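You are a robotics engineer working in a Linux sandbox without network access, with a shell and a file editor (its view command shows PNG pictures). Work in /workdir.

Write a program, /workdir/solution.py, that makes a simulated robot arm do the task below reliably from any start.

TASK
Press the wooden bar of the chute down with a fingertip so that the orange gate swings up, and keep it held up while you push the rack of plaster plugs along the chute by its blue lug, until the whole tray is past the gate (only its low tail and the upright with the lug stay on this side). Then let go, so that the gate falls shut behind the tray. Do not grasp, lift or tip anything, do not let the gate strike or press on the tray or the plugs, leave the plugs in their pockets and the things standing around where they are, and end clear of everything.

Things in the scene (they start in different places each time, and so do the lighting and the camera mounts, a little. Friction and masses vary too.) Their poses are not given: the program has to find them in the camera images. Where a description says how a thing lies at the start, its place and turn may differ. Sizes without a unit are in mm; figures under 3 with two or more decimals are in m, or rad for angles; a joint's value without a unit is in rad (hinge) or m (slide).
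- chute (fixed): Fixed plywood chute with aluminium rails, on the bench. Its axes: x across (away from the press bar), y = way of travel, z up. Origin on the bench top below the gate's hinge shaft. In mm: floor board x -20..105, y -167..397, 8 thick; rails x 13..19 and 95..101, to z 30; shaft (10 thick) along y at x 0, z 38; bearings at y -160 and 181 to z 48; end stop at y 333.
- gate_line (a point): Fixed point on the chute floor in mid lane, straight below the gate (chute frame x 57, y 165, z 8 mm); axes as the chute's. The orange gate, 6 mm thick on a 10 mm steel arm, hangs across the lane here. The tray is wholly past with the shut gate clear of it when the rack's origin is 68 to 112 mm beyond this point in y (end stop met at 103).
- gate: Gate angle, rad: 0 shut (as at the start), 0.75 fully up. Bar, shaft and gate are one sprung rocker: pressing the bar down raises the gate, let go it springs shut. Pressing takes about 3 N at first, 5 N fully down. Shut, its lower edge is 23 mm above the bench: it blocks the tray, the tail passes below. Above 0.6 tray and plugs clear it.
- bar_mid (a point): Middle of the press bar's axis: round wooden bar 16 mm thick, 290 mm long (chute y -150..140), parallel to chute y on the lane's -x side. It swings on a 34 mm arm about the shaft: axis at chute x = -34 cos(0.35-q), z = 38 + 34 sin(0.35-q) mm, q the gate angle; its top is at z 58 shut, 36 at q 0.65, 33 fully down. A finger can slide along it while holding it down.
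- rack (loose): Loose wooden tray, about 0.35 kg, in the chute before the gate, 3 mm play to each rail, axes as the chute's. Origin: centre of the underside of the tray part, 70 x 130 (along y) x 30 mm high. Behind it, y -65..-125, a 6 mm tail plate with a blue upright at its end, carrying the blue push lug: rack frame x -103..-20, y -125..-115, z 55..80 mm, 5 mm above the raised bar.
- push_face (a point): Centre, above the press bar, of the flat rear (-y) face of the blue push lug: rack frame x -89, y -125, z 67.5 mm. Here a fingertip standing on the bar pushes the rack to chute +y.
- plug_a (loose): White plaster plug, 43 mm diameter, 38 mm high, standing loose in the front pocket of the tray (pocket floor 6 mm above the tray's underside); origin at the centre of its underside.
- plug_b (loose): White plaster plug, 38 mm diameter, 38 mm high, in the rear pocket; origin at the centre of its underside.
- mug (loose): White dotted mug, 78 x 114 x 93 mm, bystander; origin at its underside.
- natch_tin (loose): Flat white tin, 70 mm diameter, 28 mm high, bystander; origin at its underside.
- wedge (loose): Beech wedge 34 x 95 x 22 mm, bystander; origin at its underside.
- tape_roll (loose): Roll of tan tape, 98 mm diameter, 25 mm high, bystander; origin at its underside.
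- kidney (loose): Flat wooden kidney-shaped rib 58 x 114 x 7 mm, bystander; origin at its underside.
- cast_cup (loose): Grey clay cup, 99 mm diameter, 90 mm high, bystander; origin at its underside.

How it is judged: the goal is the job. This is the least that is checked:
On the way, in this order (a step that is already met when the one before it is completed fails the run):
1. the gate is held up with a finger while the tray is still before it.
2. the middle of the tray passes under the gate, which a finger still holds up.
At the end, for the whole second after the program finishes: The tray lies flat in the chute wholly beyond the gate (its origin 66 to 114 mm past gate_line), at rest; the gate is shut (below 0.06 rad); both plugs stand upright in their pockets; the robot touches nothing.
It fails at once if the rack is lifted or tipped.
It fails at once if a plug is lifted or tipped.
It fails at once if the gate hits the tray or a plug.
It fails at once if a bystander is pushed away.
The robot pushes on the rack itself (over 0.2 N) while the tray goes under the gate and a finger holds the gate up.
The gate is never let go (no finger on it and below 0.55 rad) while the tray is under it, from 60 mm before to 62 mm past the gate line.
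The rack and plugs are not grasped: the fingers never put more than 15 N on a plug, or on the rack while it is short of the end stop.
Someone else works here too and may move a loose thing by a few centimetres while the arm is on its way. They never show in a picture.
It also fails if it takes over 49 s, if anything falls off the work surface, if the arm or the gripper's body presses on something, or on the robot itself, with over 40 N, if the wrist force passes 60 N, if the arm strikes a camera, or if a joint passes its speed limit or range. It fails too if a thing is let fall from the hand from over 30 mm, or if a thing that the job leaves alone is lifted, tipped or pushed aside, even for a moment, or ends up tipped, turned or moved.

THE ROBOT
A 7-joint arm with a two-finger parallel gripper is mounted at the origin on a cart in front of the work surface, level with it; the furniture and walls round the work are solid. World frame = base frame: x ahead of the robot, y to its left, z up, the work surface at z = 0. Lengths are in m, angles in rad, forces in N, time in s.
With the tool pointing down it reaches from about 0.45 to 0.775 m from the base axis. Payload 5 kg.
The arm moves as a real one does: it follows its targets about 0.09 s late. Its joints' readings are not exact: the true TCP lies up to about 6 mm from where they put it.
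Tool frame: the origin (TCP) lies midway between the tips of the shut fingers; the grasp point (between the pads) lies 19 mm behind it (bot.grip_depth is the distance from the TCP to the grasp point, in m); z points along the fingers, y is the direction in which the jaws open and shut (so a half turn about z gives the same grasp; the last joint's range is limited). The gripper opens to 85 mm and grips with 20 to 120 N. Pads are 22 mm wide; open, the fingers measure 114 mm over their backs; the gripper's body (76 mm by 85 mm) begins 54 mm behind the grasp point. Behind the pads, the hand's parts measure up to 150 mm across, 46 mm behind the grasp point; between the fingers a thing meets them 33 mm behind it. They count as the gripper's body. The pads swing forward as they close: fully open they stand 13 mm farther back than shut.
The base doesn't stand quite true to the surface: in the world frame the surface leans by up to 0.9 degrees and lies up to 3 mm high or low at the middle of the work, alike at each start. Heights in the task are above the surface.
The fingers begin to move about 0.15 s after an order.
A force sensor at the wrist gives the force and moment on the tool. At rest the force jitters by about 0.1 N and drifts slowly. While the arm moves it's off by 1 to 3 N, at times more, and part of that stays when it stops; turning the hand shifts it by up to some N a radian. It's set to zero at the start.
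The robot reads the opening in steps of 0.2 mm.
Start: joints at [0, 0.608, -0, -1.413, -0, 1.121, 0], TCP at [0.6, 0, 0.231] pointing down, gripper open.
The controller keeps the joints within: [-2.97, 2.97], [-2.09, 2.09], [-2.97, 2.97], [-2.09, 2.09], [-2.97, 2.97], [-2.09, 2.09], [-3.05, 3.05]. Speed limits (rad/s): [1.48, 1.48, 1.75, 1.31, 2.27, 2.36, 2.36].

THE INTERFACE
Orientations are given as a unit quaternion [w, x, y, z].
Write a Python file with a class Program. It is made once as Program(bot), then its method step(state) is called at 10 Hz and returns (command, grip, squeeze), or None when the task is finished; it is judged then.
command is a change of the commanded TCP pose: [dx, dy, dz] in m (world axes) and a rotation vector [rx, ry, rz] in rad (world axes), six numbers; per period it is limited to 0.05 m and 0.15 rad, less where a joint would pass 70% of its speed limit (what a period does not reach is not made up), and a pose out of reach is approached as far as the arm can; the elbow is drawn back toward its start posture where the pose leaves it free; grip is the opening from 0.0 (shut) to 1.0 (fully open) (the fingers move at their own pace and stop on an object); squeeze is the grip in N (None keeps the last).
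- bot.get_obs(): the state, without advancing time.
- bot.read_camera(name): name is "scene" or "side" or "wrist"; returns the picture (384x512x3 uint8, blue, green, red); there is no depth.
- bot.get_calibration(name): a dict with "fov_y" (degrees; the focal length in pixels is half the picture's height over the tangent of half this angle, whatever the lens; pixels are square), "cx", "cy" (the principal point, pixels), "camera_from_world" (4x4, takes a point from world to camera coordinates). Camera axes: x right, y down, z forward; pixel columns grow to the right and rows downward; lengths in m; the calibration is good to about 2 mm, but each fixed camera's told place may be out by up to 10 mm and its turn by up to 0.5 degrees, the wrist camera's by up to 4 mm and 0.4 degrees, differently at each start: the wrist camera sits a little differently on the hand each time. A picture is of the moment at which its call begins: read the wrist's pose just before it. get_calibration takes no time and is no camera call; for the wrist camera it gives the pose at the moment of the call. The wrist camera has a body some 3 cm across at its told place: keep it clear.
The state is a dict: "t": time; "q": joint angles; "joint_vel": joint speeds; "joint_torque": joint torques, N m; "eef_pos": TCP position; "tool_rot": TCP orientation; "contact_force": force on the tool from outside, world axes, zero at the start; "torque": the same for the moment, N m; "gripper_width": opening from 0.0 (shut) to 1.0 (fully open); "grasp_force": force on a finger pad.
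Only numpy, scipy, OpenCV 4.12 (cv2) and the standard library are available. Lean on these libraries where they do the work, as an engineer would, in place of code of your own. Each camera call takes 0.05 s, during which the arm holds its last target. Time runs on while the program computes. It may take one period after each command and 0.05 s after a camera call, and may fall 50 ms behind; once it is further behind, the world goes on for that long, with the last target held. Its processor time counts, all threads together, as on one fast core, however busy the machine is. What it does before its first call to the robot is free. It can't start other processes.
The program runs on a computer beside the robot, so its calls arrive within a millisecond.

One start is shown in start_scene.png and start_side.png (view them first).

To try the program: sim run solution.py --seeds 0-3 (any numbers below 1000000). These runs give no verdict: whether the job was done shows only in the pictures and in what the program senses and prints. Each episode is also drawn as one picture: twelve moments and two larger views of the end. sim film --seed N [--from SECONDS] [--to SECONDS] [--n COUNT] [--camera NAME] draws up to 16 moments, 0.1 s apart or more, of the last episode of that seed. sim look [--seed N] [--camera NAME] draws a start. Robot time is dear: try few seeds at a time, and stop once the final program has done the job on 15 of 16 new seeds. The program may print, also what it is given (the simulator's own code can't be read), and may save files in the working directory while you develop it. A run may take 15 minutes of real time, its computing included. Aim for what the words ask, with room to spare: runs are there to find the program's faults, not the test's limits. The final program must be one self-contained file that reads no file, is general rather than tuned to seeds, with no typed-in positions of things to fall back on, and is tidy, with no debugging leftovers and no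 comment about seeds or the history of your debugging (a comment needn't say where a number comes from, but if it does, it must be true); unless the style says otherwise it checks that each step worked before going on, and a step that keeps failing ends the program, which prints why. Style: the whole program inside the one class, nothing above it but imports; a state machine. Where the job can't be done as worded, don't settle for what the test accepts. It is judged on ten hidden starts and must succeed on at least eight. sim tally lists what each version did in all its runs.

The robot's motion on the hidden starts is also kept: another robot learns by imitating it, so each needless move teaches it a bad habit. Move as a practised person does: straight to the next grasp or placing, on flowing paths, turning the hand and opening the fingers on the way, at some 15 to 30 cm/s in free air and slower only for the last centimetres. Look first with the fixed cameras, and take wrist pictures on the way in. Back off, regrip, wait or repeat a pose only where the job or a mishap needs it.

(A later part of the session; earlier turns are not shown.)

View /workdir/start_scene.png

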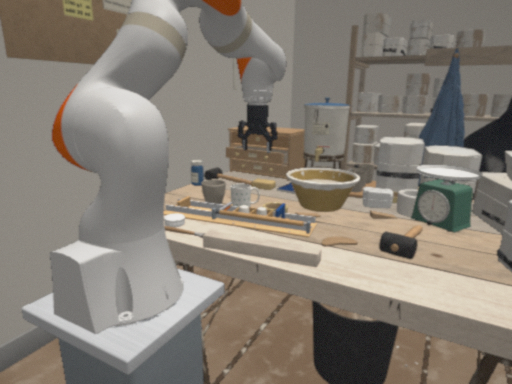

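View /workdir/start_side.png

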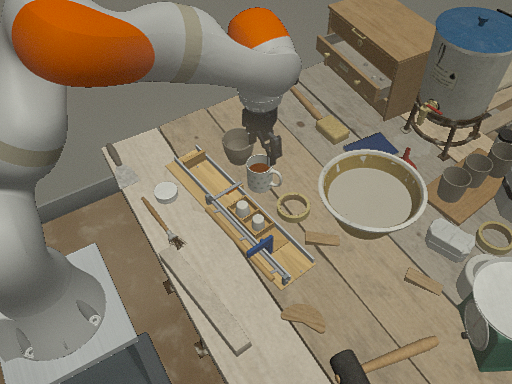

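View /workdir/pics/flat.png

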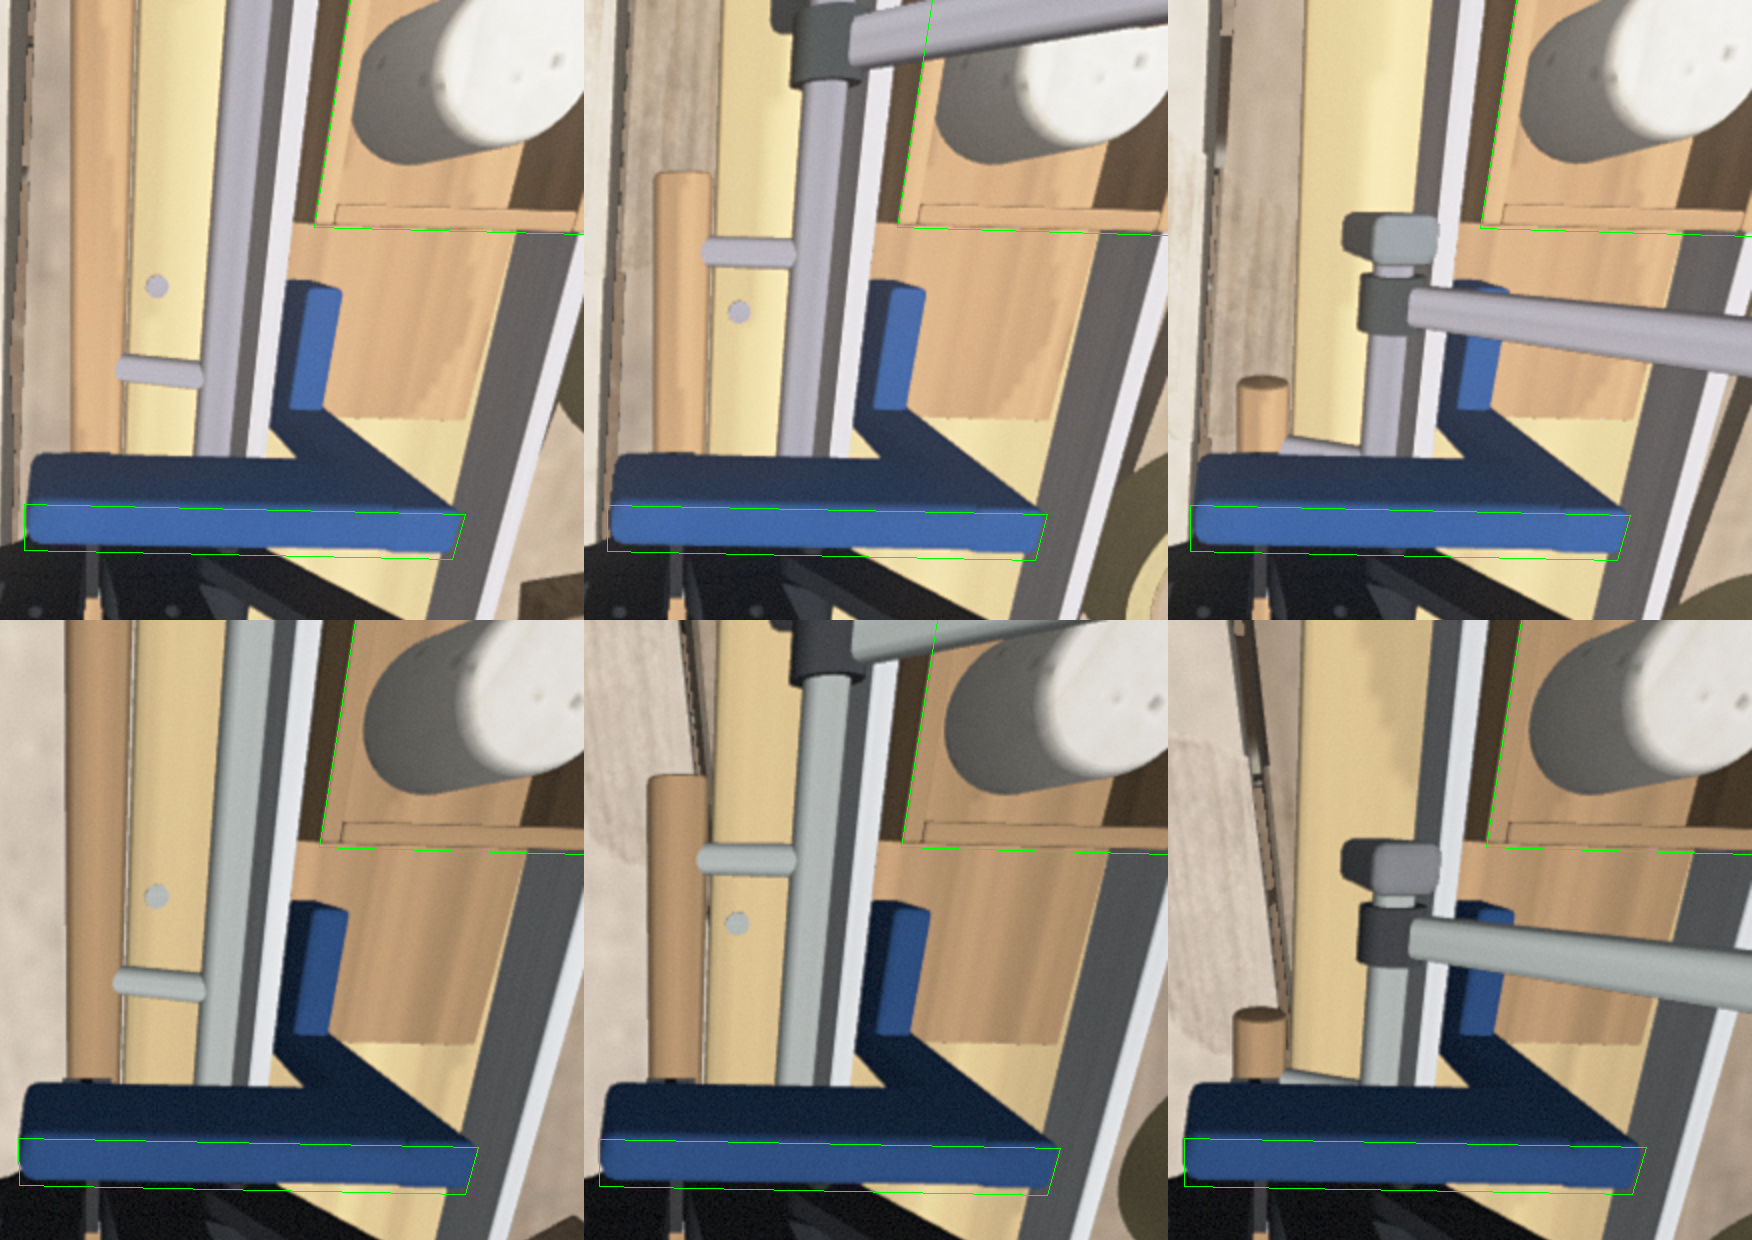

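```bash
cd /workdir; sed -n 1,215p solution.py; awk 'length>120{print FILENAME": "FNR}' solution.py; sim run solution.py --seeds 100-103
```

```text
import itertools

import cv2
import numpy as np
from scipy.spatial.transform import Rotation


class Program:
    """Holds the chute's gate up with the shut fingertips and pushes the rack through.

    States: look -> approach -> press -> push -> release -> check, with ease_off after a jam.
    The jaws lie across the bar, so the flat side of the fingers meets the lug and the wrist
    camera looks down on the bar ahead. All motion is planned in the chute's frame.

    self.est holds the chute's origin (0:3) and roll, pitch, yaw (3:6) in the world, and the
    error of the wrist camera's told place (6:9) and turn (9:12) in camera axes.
    """

    # The chute and the rack, in the chute's frame (m, rad).
    SHAFT_Z = 0.038
    SHAFT_RADIUS = 0.005
    BAR_Y = (-0.150, 0.140)
    BAR_RADIUS = 0.008
    GATE_Y = 0.165
    GATE_UP = 0.75
    LUG_TOP = 0.088
    LUG_TO_RACK = 0.125
    # Boxes as x, y and z limits, then +1 for wood or -1 for metal.
    FRAME = (((-0.020, 0.105), (-0.167, 0.397), (0.000, 0.008), 1),
             ((0.013, 0.019), (-0.160, 0.390), (0.008, 0.030), -1),
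             ((0.095, 0.101), (-0.160, 0.390), (0.008, 0.030), -1))
    GATE_ARM = ((0.012, 0.102), (0.160, 0.170), (0.033, 0.043), -1)

    # The hand (m).
    OPEN_TIP = (0.0425, -0.0163)    # tool |y| and z of an open pad's inner tip edge, calibrated
    FINGER_HALF = 0.013             # from the TCP to the side of the fingers that meets the lug

    # The plan (m, N, s).
    FINGER_X = -0.0345              # just outside the bar's crest, clear of its spokes
    LANDING_GAP = 0.040             # room left behind the lug, in case someone moves the rack
    PAST_GATE = 0.087               # midway between clearing the gate and meeting the end stop
    PAST_ENOUGH = 0.076
    CLEAR_Z = 0.125
    SQUEEZE = 40.0                  # the fingers only shut on each other
    HOLD_FORCE = 8.0                # more than the spring's 5 N, so the bar lies on its stop
    STOP_STIFFNESS = 2e4            # N/m, of the fingers against the bar on its stop
    JAM_FORCE = 30.0
    TRIES = 3
    DT = 0.1
    LAG = 0.08                      # time constant with which the arm trails its target

    def __init__(self, bot):
        cv2.setNumThreads(1)
        self.bot = bot
        self.obs = None
        self.state, self.tick = self.look, 0
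        self.failures = {}
        self.cmd = self.cmd_rot = None
        self.last_move, self.trail = np.zeros(6), np.zeros(6)
        self.vel, self.spin = np.zeros(3), 0.0
        self.force_zero = np.zeros(3)
        self.est, self.cov = np.zeros(12), None
        self.lug = None             # chute y of the lug's rear face
        self.gate = 0.0
        self.push_end = self.GATE_Y + self.PAST_GATE - self.LUG_TO_RACK - self.FINGER_HALF
        self.slack_ticks = 0

    def step(self, obs):
        self.follow(obs)
        self.obs = obs
        move = None
        while move is None and self.state is not None:
            self.tick += 1
            move = self.state()
        if move is None:
            return None
        self.last_move = move
        self.cmd = self.cmd + move[:3]
        self.cmd_rot = Rotation.from_rotvec(move[3:]) * self.cmd_rot
        return move, 0.0, self.SQUEEZE

    def enter(self, state):
        self.state, self.tick = state, 0

    def finish(self, message):
        print(message)
        self.state = None

    def retry(self, why, state):
        """Goes on in the given state, or ends the program if this keeps happening."""
        self.failures[why] = self.failures.get(why, 0) + 1
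        if self.failures[why] >= self.TRIES:
            return self.finish("Gave up: " + why)
        print("Trying again: " + why)
        return self.enter(state)

    # ------------------------------------------------------------------ states
    # Each returns this period's move, or None after handing over to another state.

    def look(self):
        """Finds the chute with the side camera, then pins it down with the wrist camera."""
        side, wrist = self.view("side"), self.view("wrist")
        if any(self.find_chute(view) and self.pin_down(wrist) for view in (side, wrist)):
            return self.enter(self.approach)
        return self.retry("the chute was not found in the pictures", self.look)

    def approach(self):
        """Swings down to the bar behind the lug, turning and shutting the hand on the way."""
        self.tare()
        if self.tick % 3 == 0 and self.to_chute(self.cmd)[2] > self.LUG_TOP - 0.02:
            self.observe()
        at = self.to_chute(self.cmd)
        behind = self.lug - self.FINGER_HALF
        landing = max(behind - self.LANDING_GAP, self.BAR_Y[0] + 0.005)
        if behind - landing < 0.003:
            return self.finish("Gave up: there is no room on the bar behind the lug")
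        error = np.array([self.FINGER_X, landing]) - at[:2]
        dist = max(np.linalg.norm(error), 1e-9)
        turn = (self.hand_rot() * self.cmd_rot.inv()).as_rotvec()
        angle = max(np.linalg.norm(turn), 1e-9)
        above_bar, above_lug = at[2] - self.bar_top(0.0), at[2] - self.LUG_TOP - 0.008
        if above_bar < 0.006 and dist < 0.004 and angle < 0.05:
            return self.enter(self.press)
        if above_lug < 0 and at[1] > behind:
            return self.drive([0, 0, 0.15])

        # The last joint must also make up for the base's swing, and stay below its speed cap.
        top_spin = min(1.45, 1.58 - abs(self.vel[1]) / np.hypot(*self.cmd[:2]))
        self.spin = min(self.spin + 0.55, top_spin, self.braking(angle, 5.0))
        # The descent is timed to pass the lug's top once over the landing spot, and to
        # reach the bar once the hand has turned.
        sink = min(0.2, np.sqrt(0.06 ** 2 + 2 * 0.35 * max(above_bar - 0.005, 0)),
                   max(above_bar, 0) / (angle / top_spin + 0.1))
        if dist > 0.004:
            room = above_lug if at[1] > behind - 0.015 or above_lug > 0.02 else above_bar - 0.005
            sink = min(sink, max(room, 0) / np.sqrt(2 * dist / 0.45))
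        return self.drive([*(error / dist * min(0.25, self.braking(dist, 0.45))), -sink],
                          turn / angle * self.spin)

    def press(self):
        """Presses the bar until its stop is felt, already sliding up towards the lug."""
        self.tare()
        at, tip = self.to_chute(self.cmd), self.to_chute(self.obs["eef_pos"])
        bottom = self.bar_top(self.GATE_UP)
        load = self.force()[2]
        # Higher up than expected, only a clearly larger load is taken for the stop.
        if tip[2] < bottom + 0.006 and load > self.HOLD_FORCE * (1.0 if tip[2] < bottom + 0.002 else 1.6):
            self.gate = self.GATE_UP
            self.enter(self.push)
            rest = tip[2] + (load - self.HOLD_FORCE) / self.STOP_STIFFNESS
            return self.drive([0, self.vel[1], (rest - at[2]) / self.DT])
        if load > self.JAM_FORCE or at[2] < bottom - 0.006:
            return self.retry("the bar's stop was not felt where it should be", self.lift)
        fast = at[2] - bottom - min(np.sqrt(self.cov[2, 2]), 0.003)
        sink = np.clip(self.braking(fast, 0.25), 0.004, 0.06)
        slide = min(0.05, self.braking(self.lug - self.FINGER_HALF - 0.005 - at[1], 0.3))
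        return self.drive([self.steer(at), slide if fast < 0.008 else 0, -sink])

    def lift(self):
        """Rises off the bar for a fresh look and another approach."""
        left = self.CLEAR_Z - self.to_chute(self.cmd)[2]
        if left < 0.001:
            self.observe()
            return self.enter(self.approach)
        return self.drive([0, 0, min(0.15, self.braking(left, 0.5))])

    def push(self):
        """Slides along the bar, keeping it on its stop, until the tray is past the gate."""
        _, drag, load = self.force()
        self.slack_ticks = self.slack_ticks + 1 if load < 1.0 else 0
        if self.slack_ticks > 4:
            return self.finish("Gave up: the fingers no longer feel the bar")
        if -drag > self.JAM_FORCE:
            return self.retry("the rack is stuck; the gate is still held up", self.ease_off)
        if self.tick % 8 == 0 and self.push_end - self.to_chute(self.cmd)[1] > 0.03:
            self.observe()
        at = self.to_chute(self.cmd)
        left = self.push_end - at[1]
        if left < 0.001:
            if not self.observe():
                return self.retry("the lug cannot be seen; the gate is still held up", self.push)
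            if self.past_gate() > self.PAST_ENOUGH:
                return self.enter(self.release)
            self.push_end = min(at[1] + self.PAST_GATE - self.past_gate(), self.BAR_Y[1] - 0.005)
            return self.retry("the tray is short of its place; the gate is still held up", self.push)
        touching = self.to_chute(self.obs["eef_pos"])[1] > self.lug - self.FINGER_HALF - 0.008
        speed = min(0.11 if touching else 0.06, self.vel[1] + 0.025, self.braking(left, 0.25))
        return self.drive([self.steer(at), speed, self.hold(load)])

    def ease_off(self):
        """Backs away from the lug a little without letting the bar up."""
        if self.tick > 4:
            return self.enter(self.push)
        return self.drive([0, -0.025, self.hold(self.force()[2])])

    def release(self):
        """Draws back from the lug and rises, letting the gate down gently."""
        at = self.to_chute(self.cmd)
        left = self.CLEAR_Z - at[2]
        if left < 0.001:
            self.gate = 0.0
            return self.enter(self.check)
        on_bar = at[2] < self.bar_top(0.0)
        rise = min(0.035 * (self.tick - 1) + 0.005, 0.09 if on_bar else 0.2, self.braking(left, 0.6))
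        return self.drive([0, -0.03 if on_bar else 0, rise])

    def check(self):
        """Confirms in a last picture that the gate has shut behind the tray."""
        view = self.view("wrist")
        seen, gate = self.find_lug(view), self.gate_angle(view)
        if seen and gate < 0.15 and self.past_gate() > 0.068:
            return self.finish("Done: the gate is shut and the tray is %.0f mm past it" % (1e3 * self.past_gate()))
        return self.retry("the gate is not seen shut with the tray past it", self.check)

    # ------------------------------------------------------------------ motion and touch
seed 100: ran (7.5 s)
  peaks (forces smoothed over 0.04 s; joint_speed as a share of its limit): {'wrist_N': 15.76, 'joint_speed': 0.63}
  printed:
    Done: the gate is shut and the tray is 85 mm past it
seed 101: ran (7.85 s)
  peaks (forces smoothed over 0.04 s; joint_speed as a share of its limit): {'wrist_N': 17.92, 'joint_speed': 0.63}
  printed:
    Done: the gate is shut and the tray is 87 mm past it
seed 102: ran (7.3 s)
  peaks (forces smoothed over 0.04 s; joint_speed as a share of its limit): {'wrist_N': 14.18, 'joint_speed': 0.62}
  printed:
    Done: the gate is shut and the tray is 88 mm past it
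seed 103: ran (8.15 s)
  peaks (forces smoothed over 0.04 s; joint_speed as a share of its limit): {'wrist_N': 16.6, 'joint_speed': 0.64}
  printed:
    Done: the gate is shut and the tray is 86 mm past it
seed 100 drawn, picture: /workdir/pics/film_14_100.png
seed 101 drawn, picture: /workdir/pics/film_14_101.png
seed 102 drawn, picture: /workdir/pics/film_14_102.png
seed 103 drawn, picture: /workdir/pics/film_14_103.png
4 run
```

```bash
cd /workdir; python3 - <<'E'
s=open('solution.py').read()
def rep(a,b):
    global s
    assert s.count(a)==1,a
    s=s.replace(a,b)
rep('''        move = None
        while move''','''        if self.tick > self.MAX_TICKS:
            self.finish("Gave up: the %s step is getting nowhere" % self.state.__name__)
        move = None
        while move''')
rep("    TRIES = 3\n","    TRIES = 3\n    MAX_TICKS = 70                  # periods that any one state may last\n")
rep('''    States: look -> approach -> press -> push -> release -> check, with ease_off after a jam.
''','''    States: look -> approach -> press -> push -> release -> check, with lift after a missed
    press and ease_off after a jam.

''')
open('solution.py','w').write(s)
E
cat > dev/ends.py <<'E'
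import sys,glob,cv2,numpy as np
t=[]
for s in range(int(sys.argv[1]),int(sys.argv[2])+1):
    im=cv2.imread(sorted(glob.glob(f'pics/film_*_{s}.png'))[-1])
    a=np.hstack([im[675:975,240:560],cv2.resize(im[770:950,730:940],(350,300),interpolation=cv2.INTER_CUBIC)]);cv2.putText(a,str(s),(4,22),0,.8,(0,255,255),2);t.append(a)
cv2.imwrite('pics/ends.png',np.vstack([np.hstack(t[i:i+2]) for i in range(0,len(t),2)]))
E
sim run solution.py --seeds 200-203 | grep -v -e drawn -e printed; sim run solution.py --seeds 204-207 | grep -v -e drawn -e printed; python3 dev/ends.py 200 207
```

View /workdir/pics/ends.png

```text
seed 200: ran (7.5 s)
  peaks (forces smoothed over 0.04 s; joint_speed as a share of its limit): {'wrist_N': 16.66, 'joint_speed': 0.63}
    Done: the gate is shut and the tray is 87 mm past it
seed 201: ran (7.75 s)
  peaks (forces smoothed over 0.04 s; joint_speed as a share of its limit): {'wrist_N': 19.99, 'joint_speed': 0.64}
    Done: the gate is shut and the tray is 88 mm past it
seed 202: ran (7.5 s)
  peaks (forces smoothed over 0.04 s; joint_speed as a share of its limit): {'wrist_N': 14.81, 'joint_speed': 0.64}
    Done: the gate is shut and the tray is 88 mm past it
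seed 203: ran (7.6 s)
  peaks (forces smoothed over 0.04 s; joint_speed as a share of its limit): {'wrist_N': 18.26, 'joint_speed': 0.65}
    Done: the gate is shut and the tray is 87 mm past it
4 run
seed 204: ran (7.6 s)
  peaks (forces smoothed over 0.04 s; joint_speed as a share of its limit): {'wrist_N': 22.23, 'joint_speed': 0.69}
    Done: the gate is shut and the tray is 87 mm past it
seed 205: ran (7.55 s)
  peaks (forces smoothed over 0.04 s; joint_speed as a share of its limit): {'wrist_N': 15.26, 'joint_speed': 0.63}
    Done: the gate is shut and the tray is 89 mm past it
seed 206: ran (7.6 s)
  peaks (forces smoothed over 0.04 s; joint_speed as a share of its limit): {'wrist_N': 16.46, 'joint_speed': 0.69}
    Done: the gate is shut and the tray is 87 mm past it
seed 207: ran (7.4 s)
  peaks (forces smoothed over 0.04 s; joint_speed as a share of its limit): {'wrist_N': 18.15, 'joint_speed': 0.64}
    Done: the gate is shut and the tray is 88 mm past it
4 run
```

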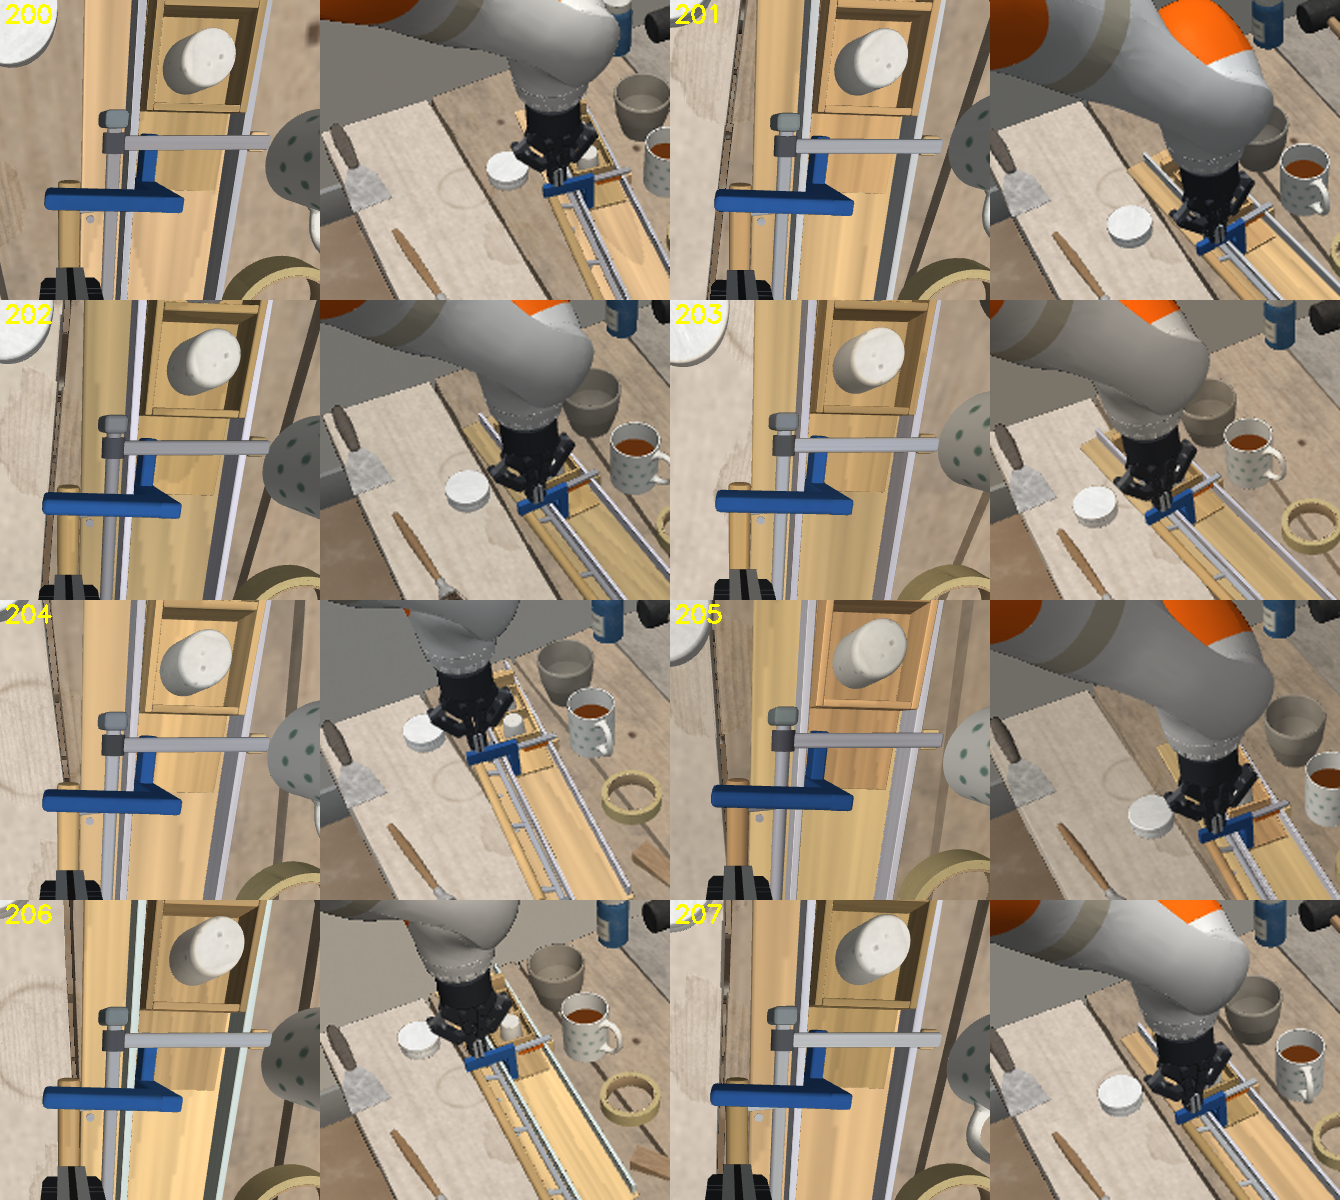

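```bash
cd /workdir; sim run solution.py --seeds 208-211 | grep -v -e drawn -e printed; sim run solution.py --seeds 212-215 | grep -v -e drawn -e printed; python3 dev/ends.py 208 215; p=$(sim film --seed 204 --from 2.4 --to 7.5 --n 12 --camera scene | awk '/picture/{print $NF}'); cp $p pics/g1.png; p=$(sim film --seed 204 --from 3.2 --to 6.8 --n 12 --camera wrist | awk '/picture/{print $NF}'); cp $p pics/g2.png;  p=$(sim film --seed 204 --from 2.4 --to 6.8 --n 9 --camera side | awk '/picture/{print $NF}'); cp $p pics/g3.png; sim tally
```

View /workdir/pics/ends.png

View /workdir/pics/g2.png

View /workdir/pics/g3.png

```text
seed 208: ran (7.7 s)
  peaks (forces smoothed over 0.04 s; joint_speed as a share of its limit): {'wrist_N': 14.88, 'joint_speed': 0.6}
    Done: the gate is shut and the tray is 87 mm past it
seed 209: ran (7.2 s)
  peaks (forces smoothed over 0.04 s; joint_speed as a share of its limit): {'wrist_N': 19.37, 'joint_speed': 0.61}
    Done: the gate is shut and the tray is 87 mm past it
seed 210: ran (7.5 s)
  peaks (forces smoothed over 0.04 s; joint_speed as a share of its limit): {'wrist_N': 21.53, 'joint_speed': 0.63}
    Done: the gate is shut and the tray is 87 mm past it
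seed 211: ran (7.6 s)
  peaks (forces smoothed over 0.04 s; joint_speed as a share of its limit): {'wrist_N': 14.58, 'joint_speed': 0.64}
    Done: the gate is shut and the tray is 88 mm past it
4 run
seed 212: ran (7.7 s)
  peaks (forces smoothed over 0.04 s; joint_speed as a share of its limit): {'wrist_N': 15.3, 'joint_speed': 0.65}
    Done: the gate is shut and the tray is 87 mm past it
seed 213: ran (7.8 s)
  peaks (forces smoothed over 0.04 s; joint_speed as a share of its limit): {'wrist_N': 17.37, 'joint_speed': 0.6}
    Done: the gate is shut and the tray is 88 mm past it
seed 214: ran (7.7 s)
  peaks (forces smoothed over 0.04 s; joint_speed as a share of its limit): {'wrist_N': 16.64, 'joint_speed': 0.65}
    Done: the gate is shut and the tray is 88 mm past it
seed 215: ran (7.4 s)
  peaks (forces smoothed over 0.04 s; joint_speed as a share of its limit): {'wrist_N': 19.05, 'joint_speed': 0.65}
    Done: the gate is shut and the tray is 88 mm past it
4 run
version 1, dev/grab.py: 2 runs, on seeds 0-1; peak wrist force 0 N, highest fall 0 mm, largest shift of a thing to be left alone 0 mm
version 2, dev/try.py: 1 runs, on seeds 0; peak wrist force 21 N, highest fall 0 mm, largest shift of a thing to be left alone 0 mm
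version 3, dev/try.py: 2 runs, on seeds 10-11; peak wrist force 15 N, highest fall 0 mm, largest shift of a thing to be left alone 0 mm
version 4, dev/try.py: 4 runs, on seeds 2,4,10,12; peak wrist force 20 N, highest fall 0 mm, largest shift of a thing to be left alone 0 mm
version 5, dev/tryf.py: 1 runs, on seeds 13; peak wrist force 19 N, highest fall 0 mm, largest shift of a thing to be left alone 0 mm
version 6, solution.py: 4 runs, on seeds 100-103; peak wrist force 18 N, highest fall 0 mm, largest shift of a thing to be left alone 0 mm
version 7, solution.py as it stands: 16 runs, on seeds 200-215; peak wrist force 22 N, highest fall 0 mm, largest shift of a thing to be left alone 0 mm
```

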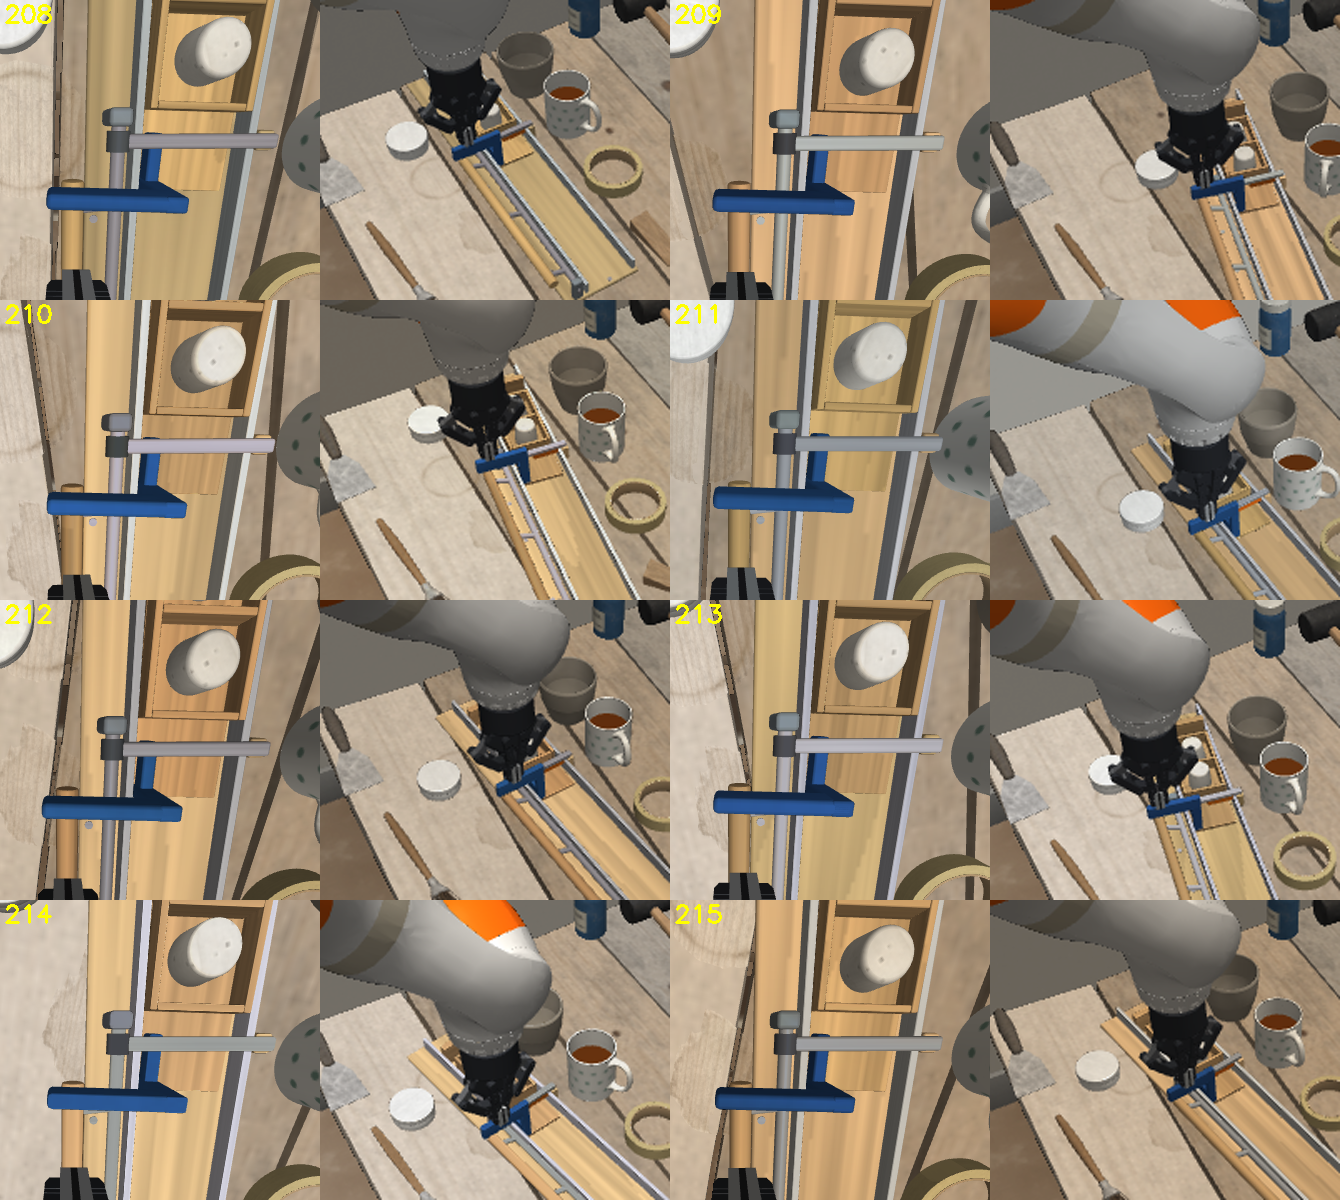

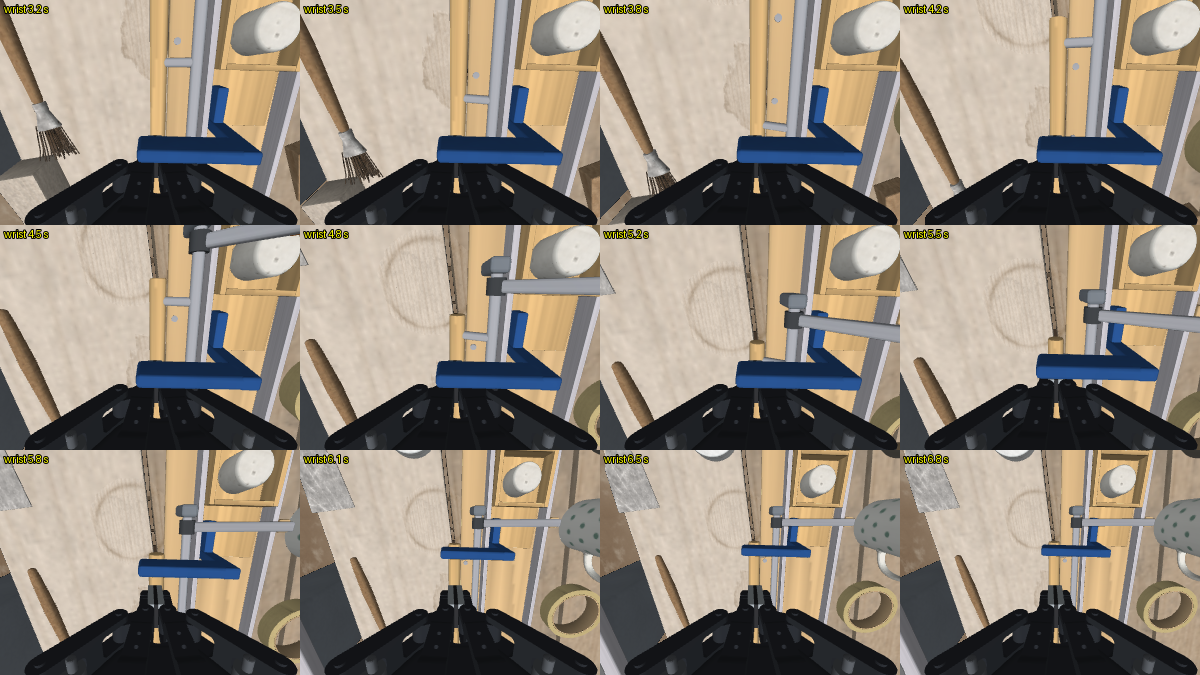

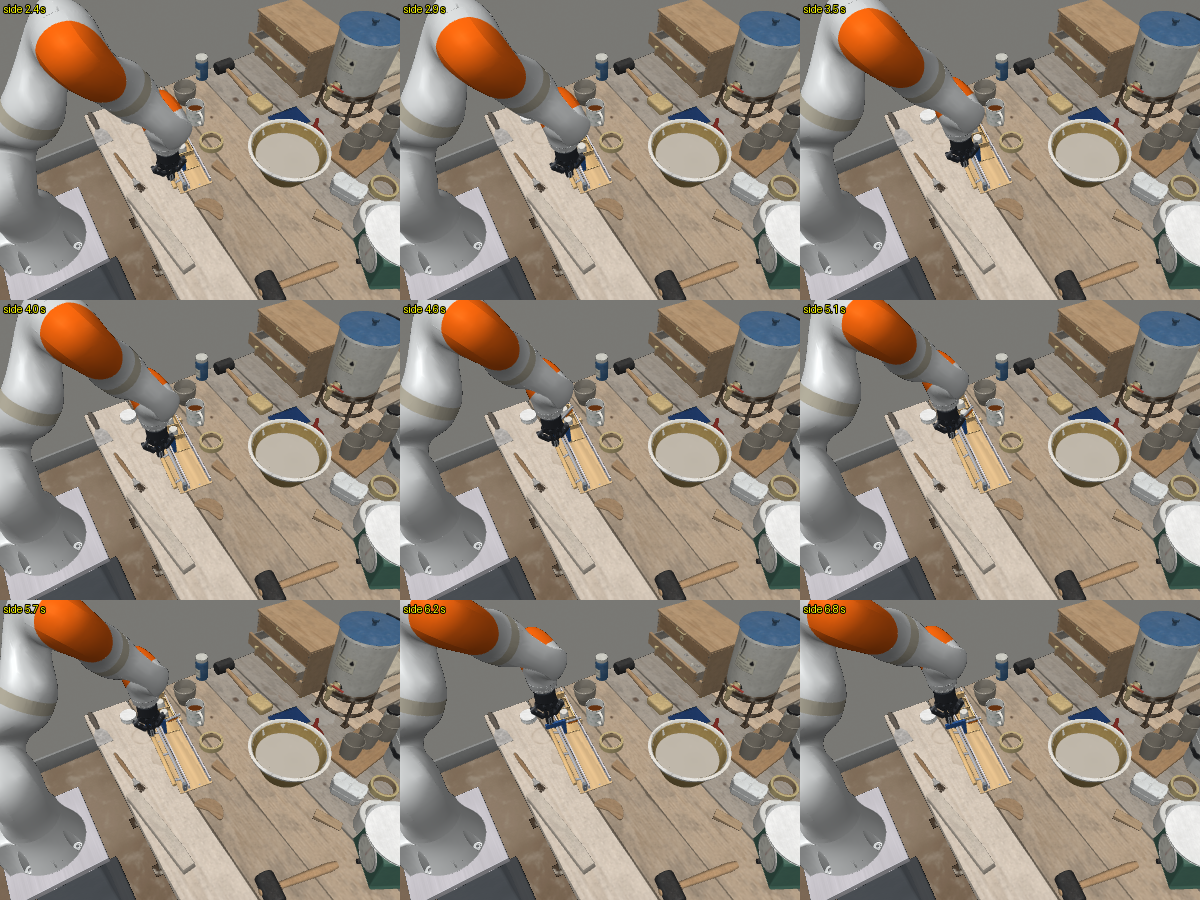

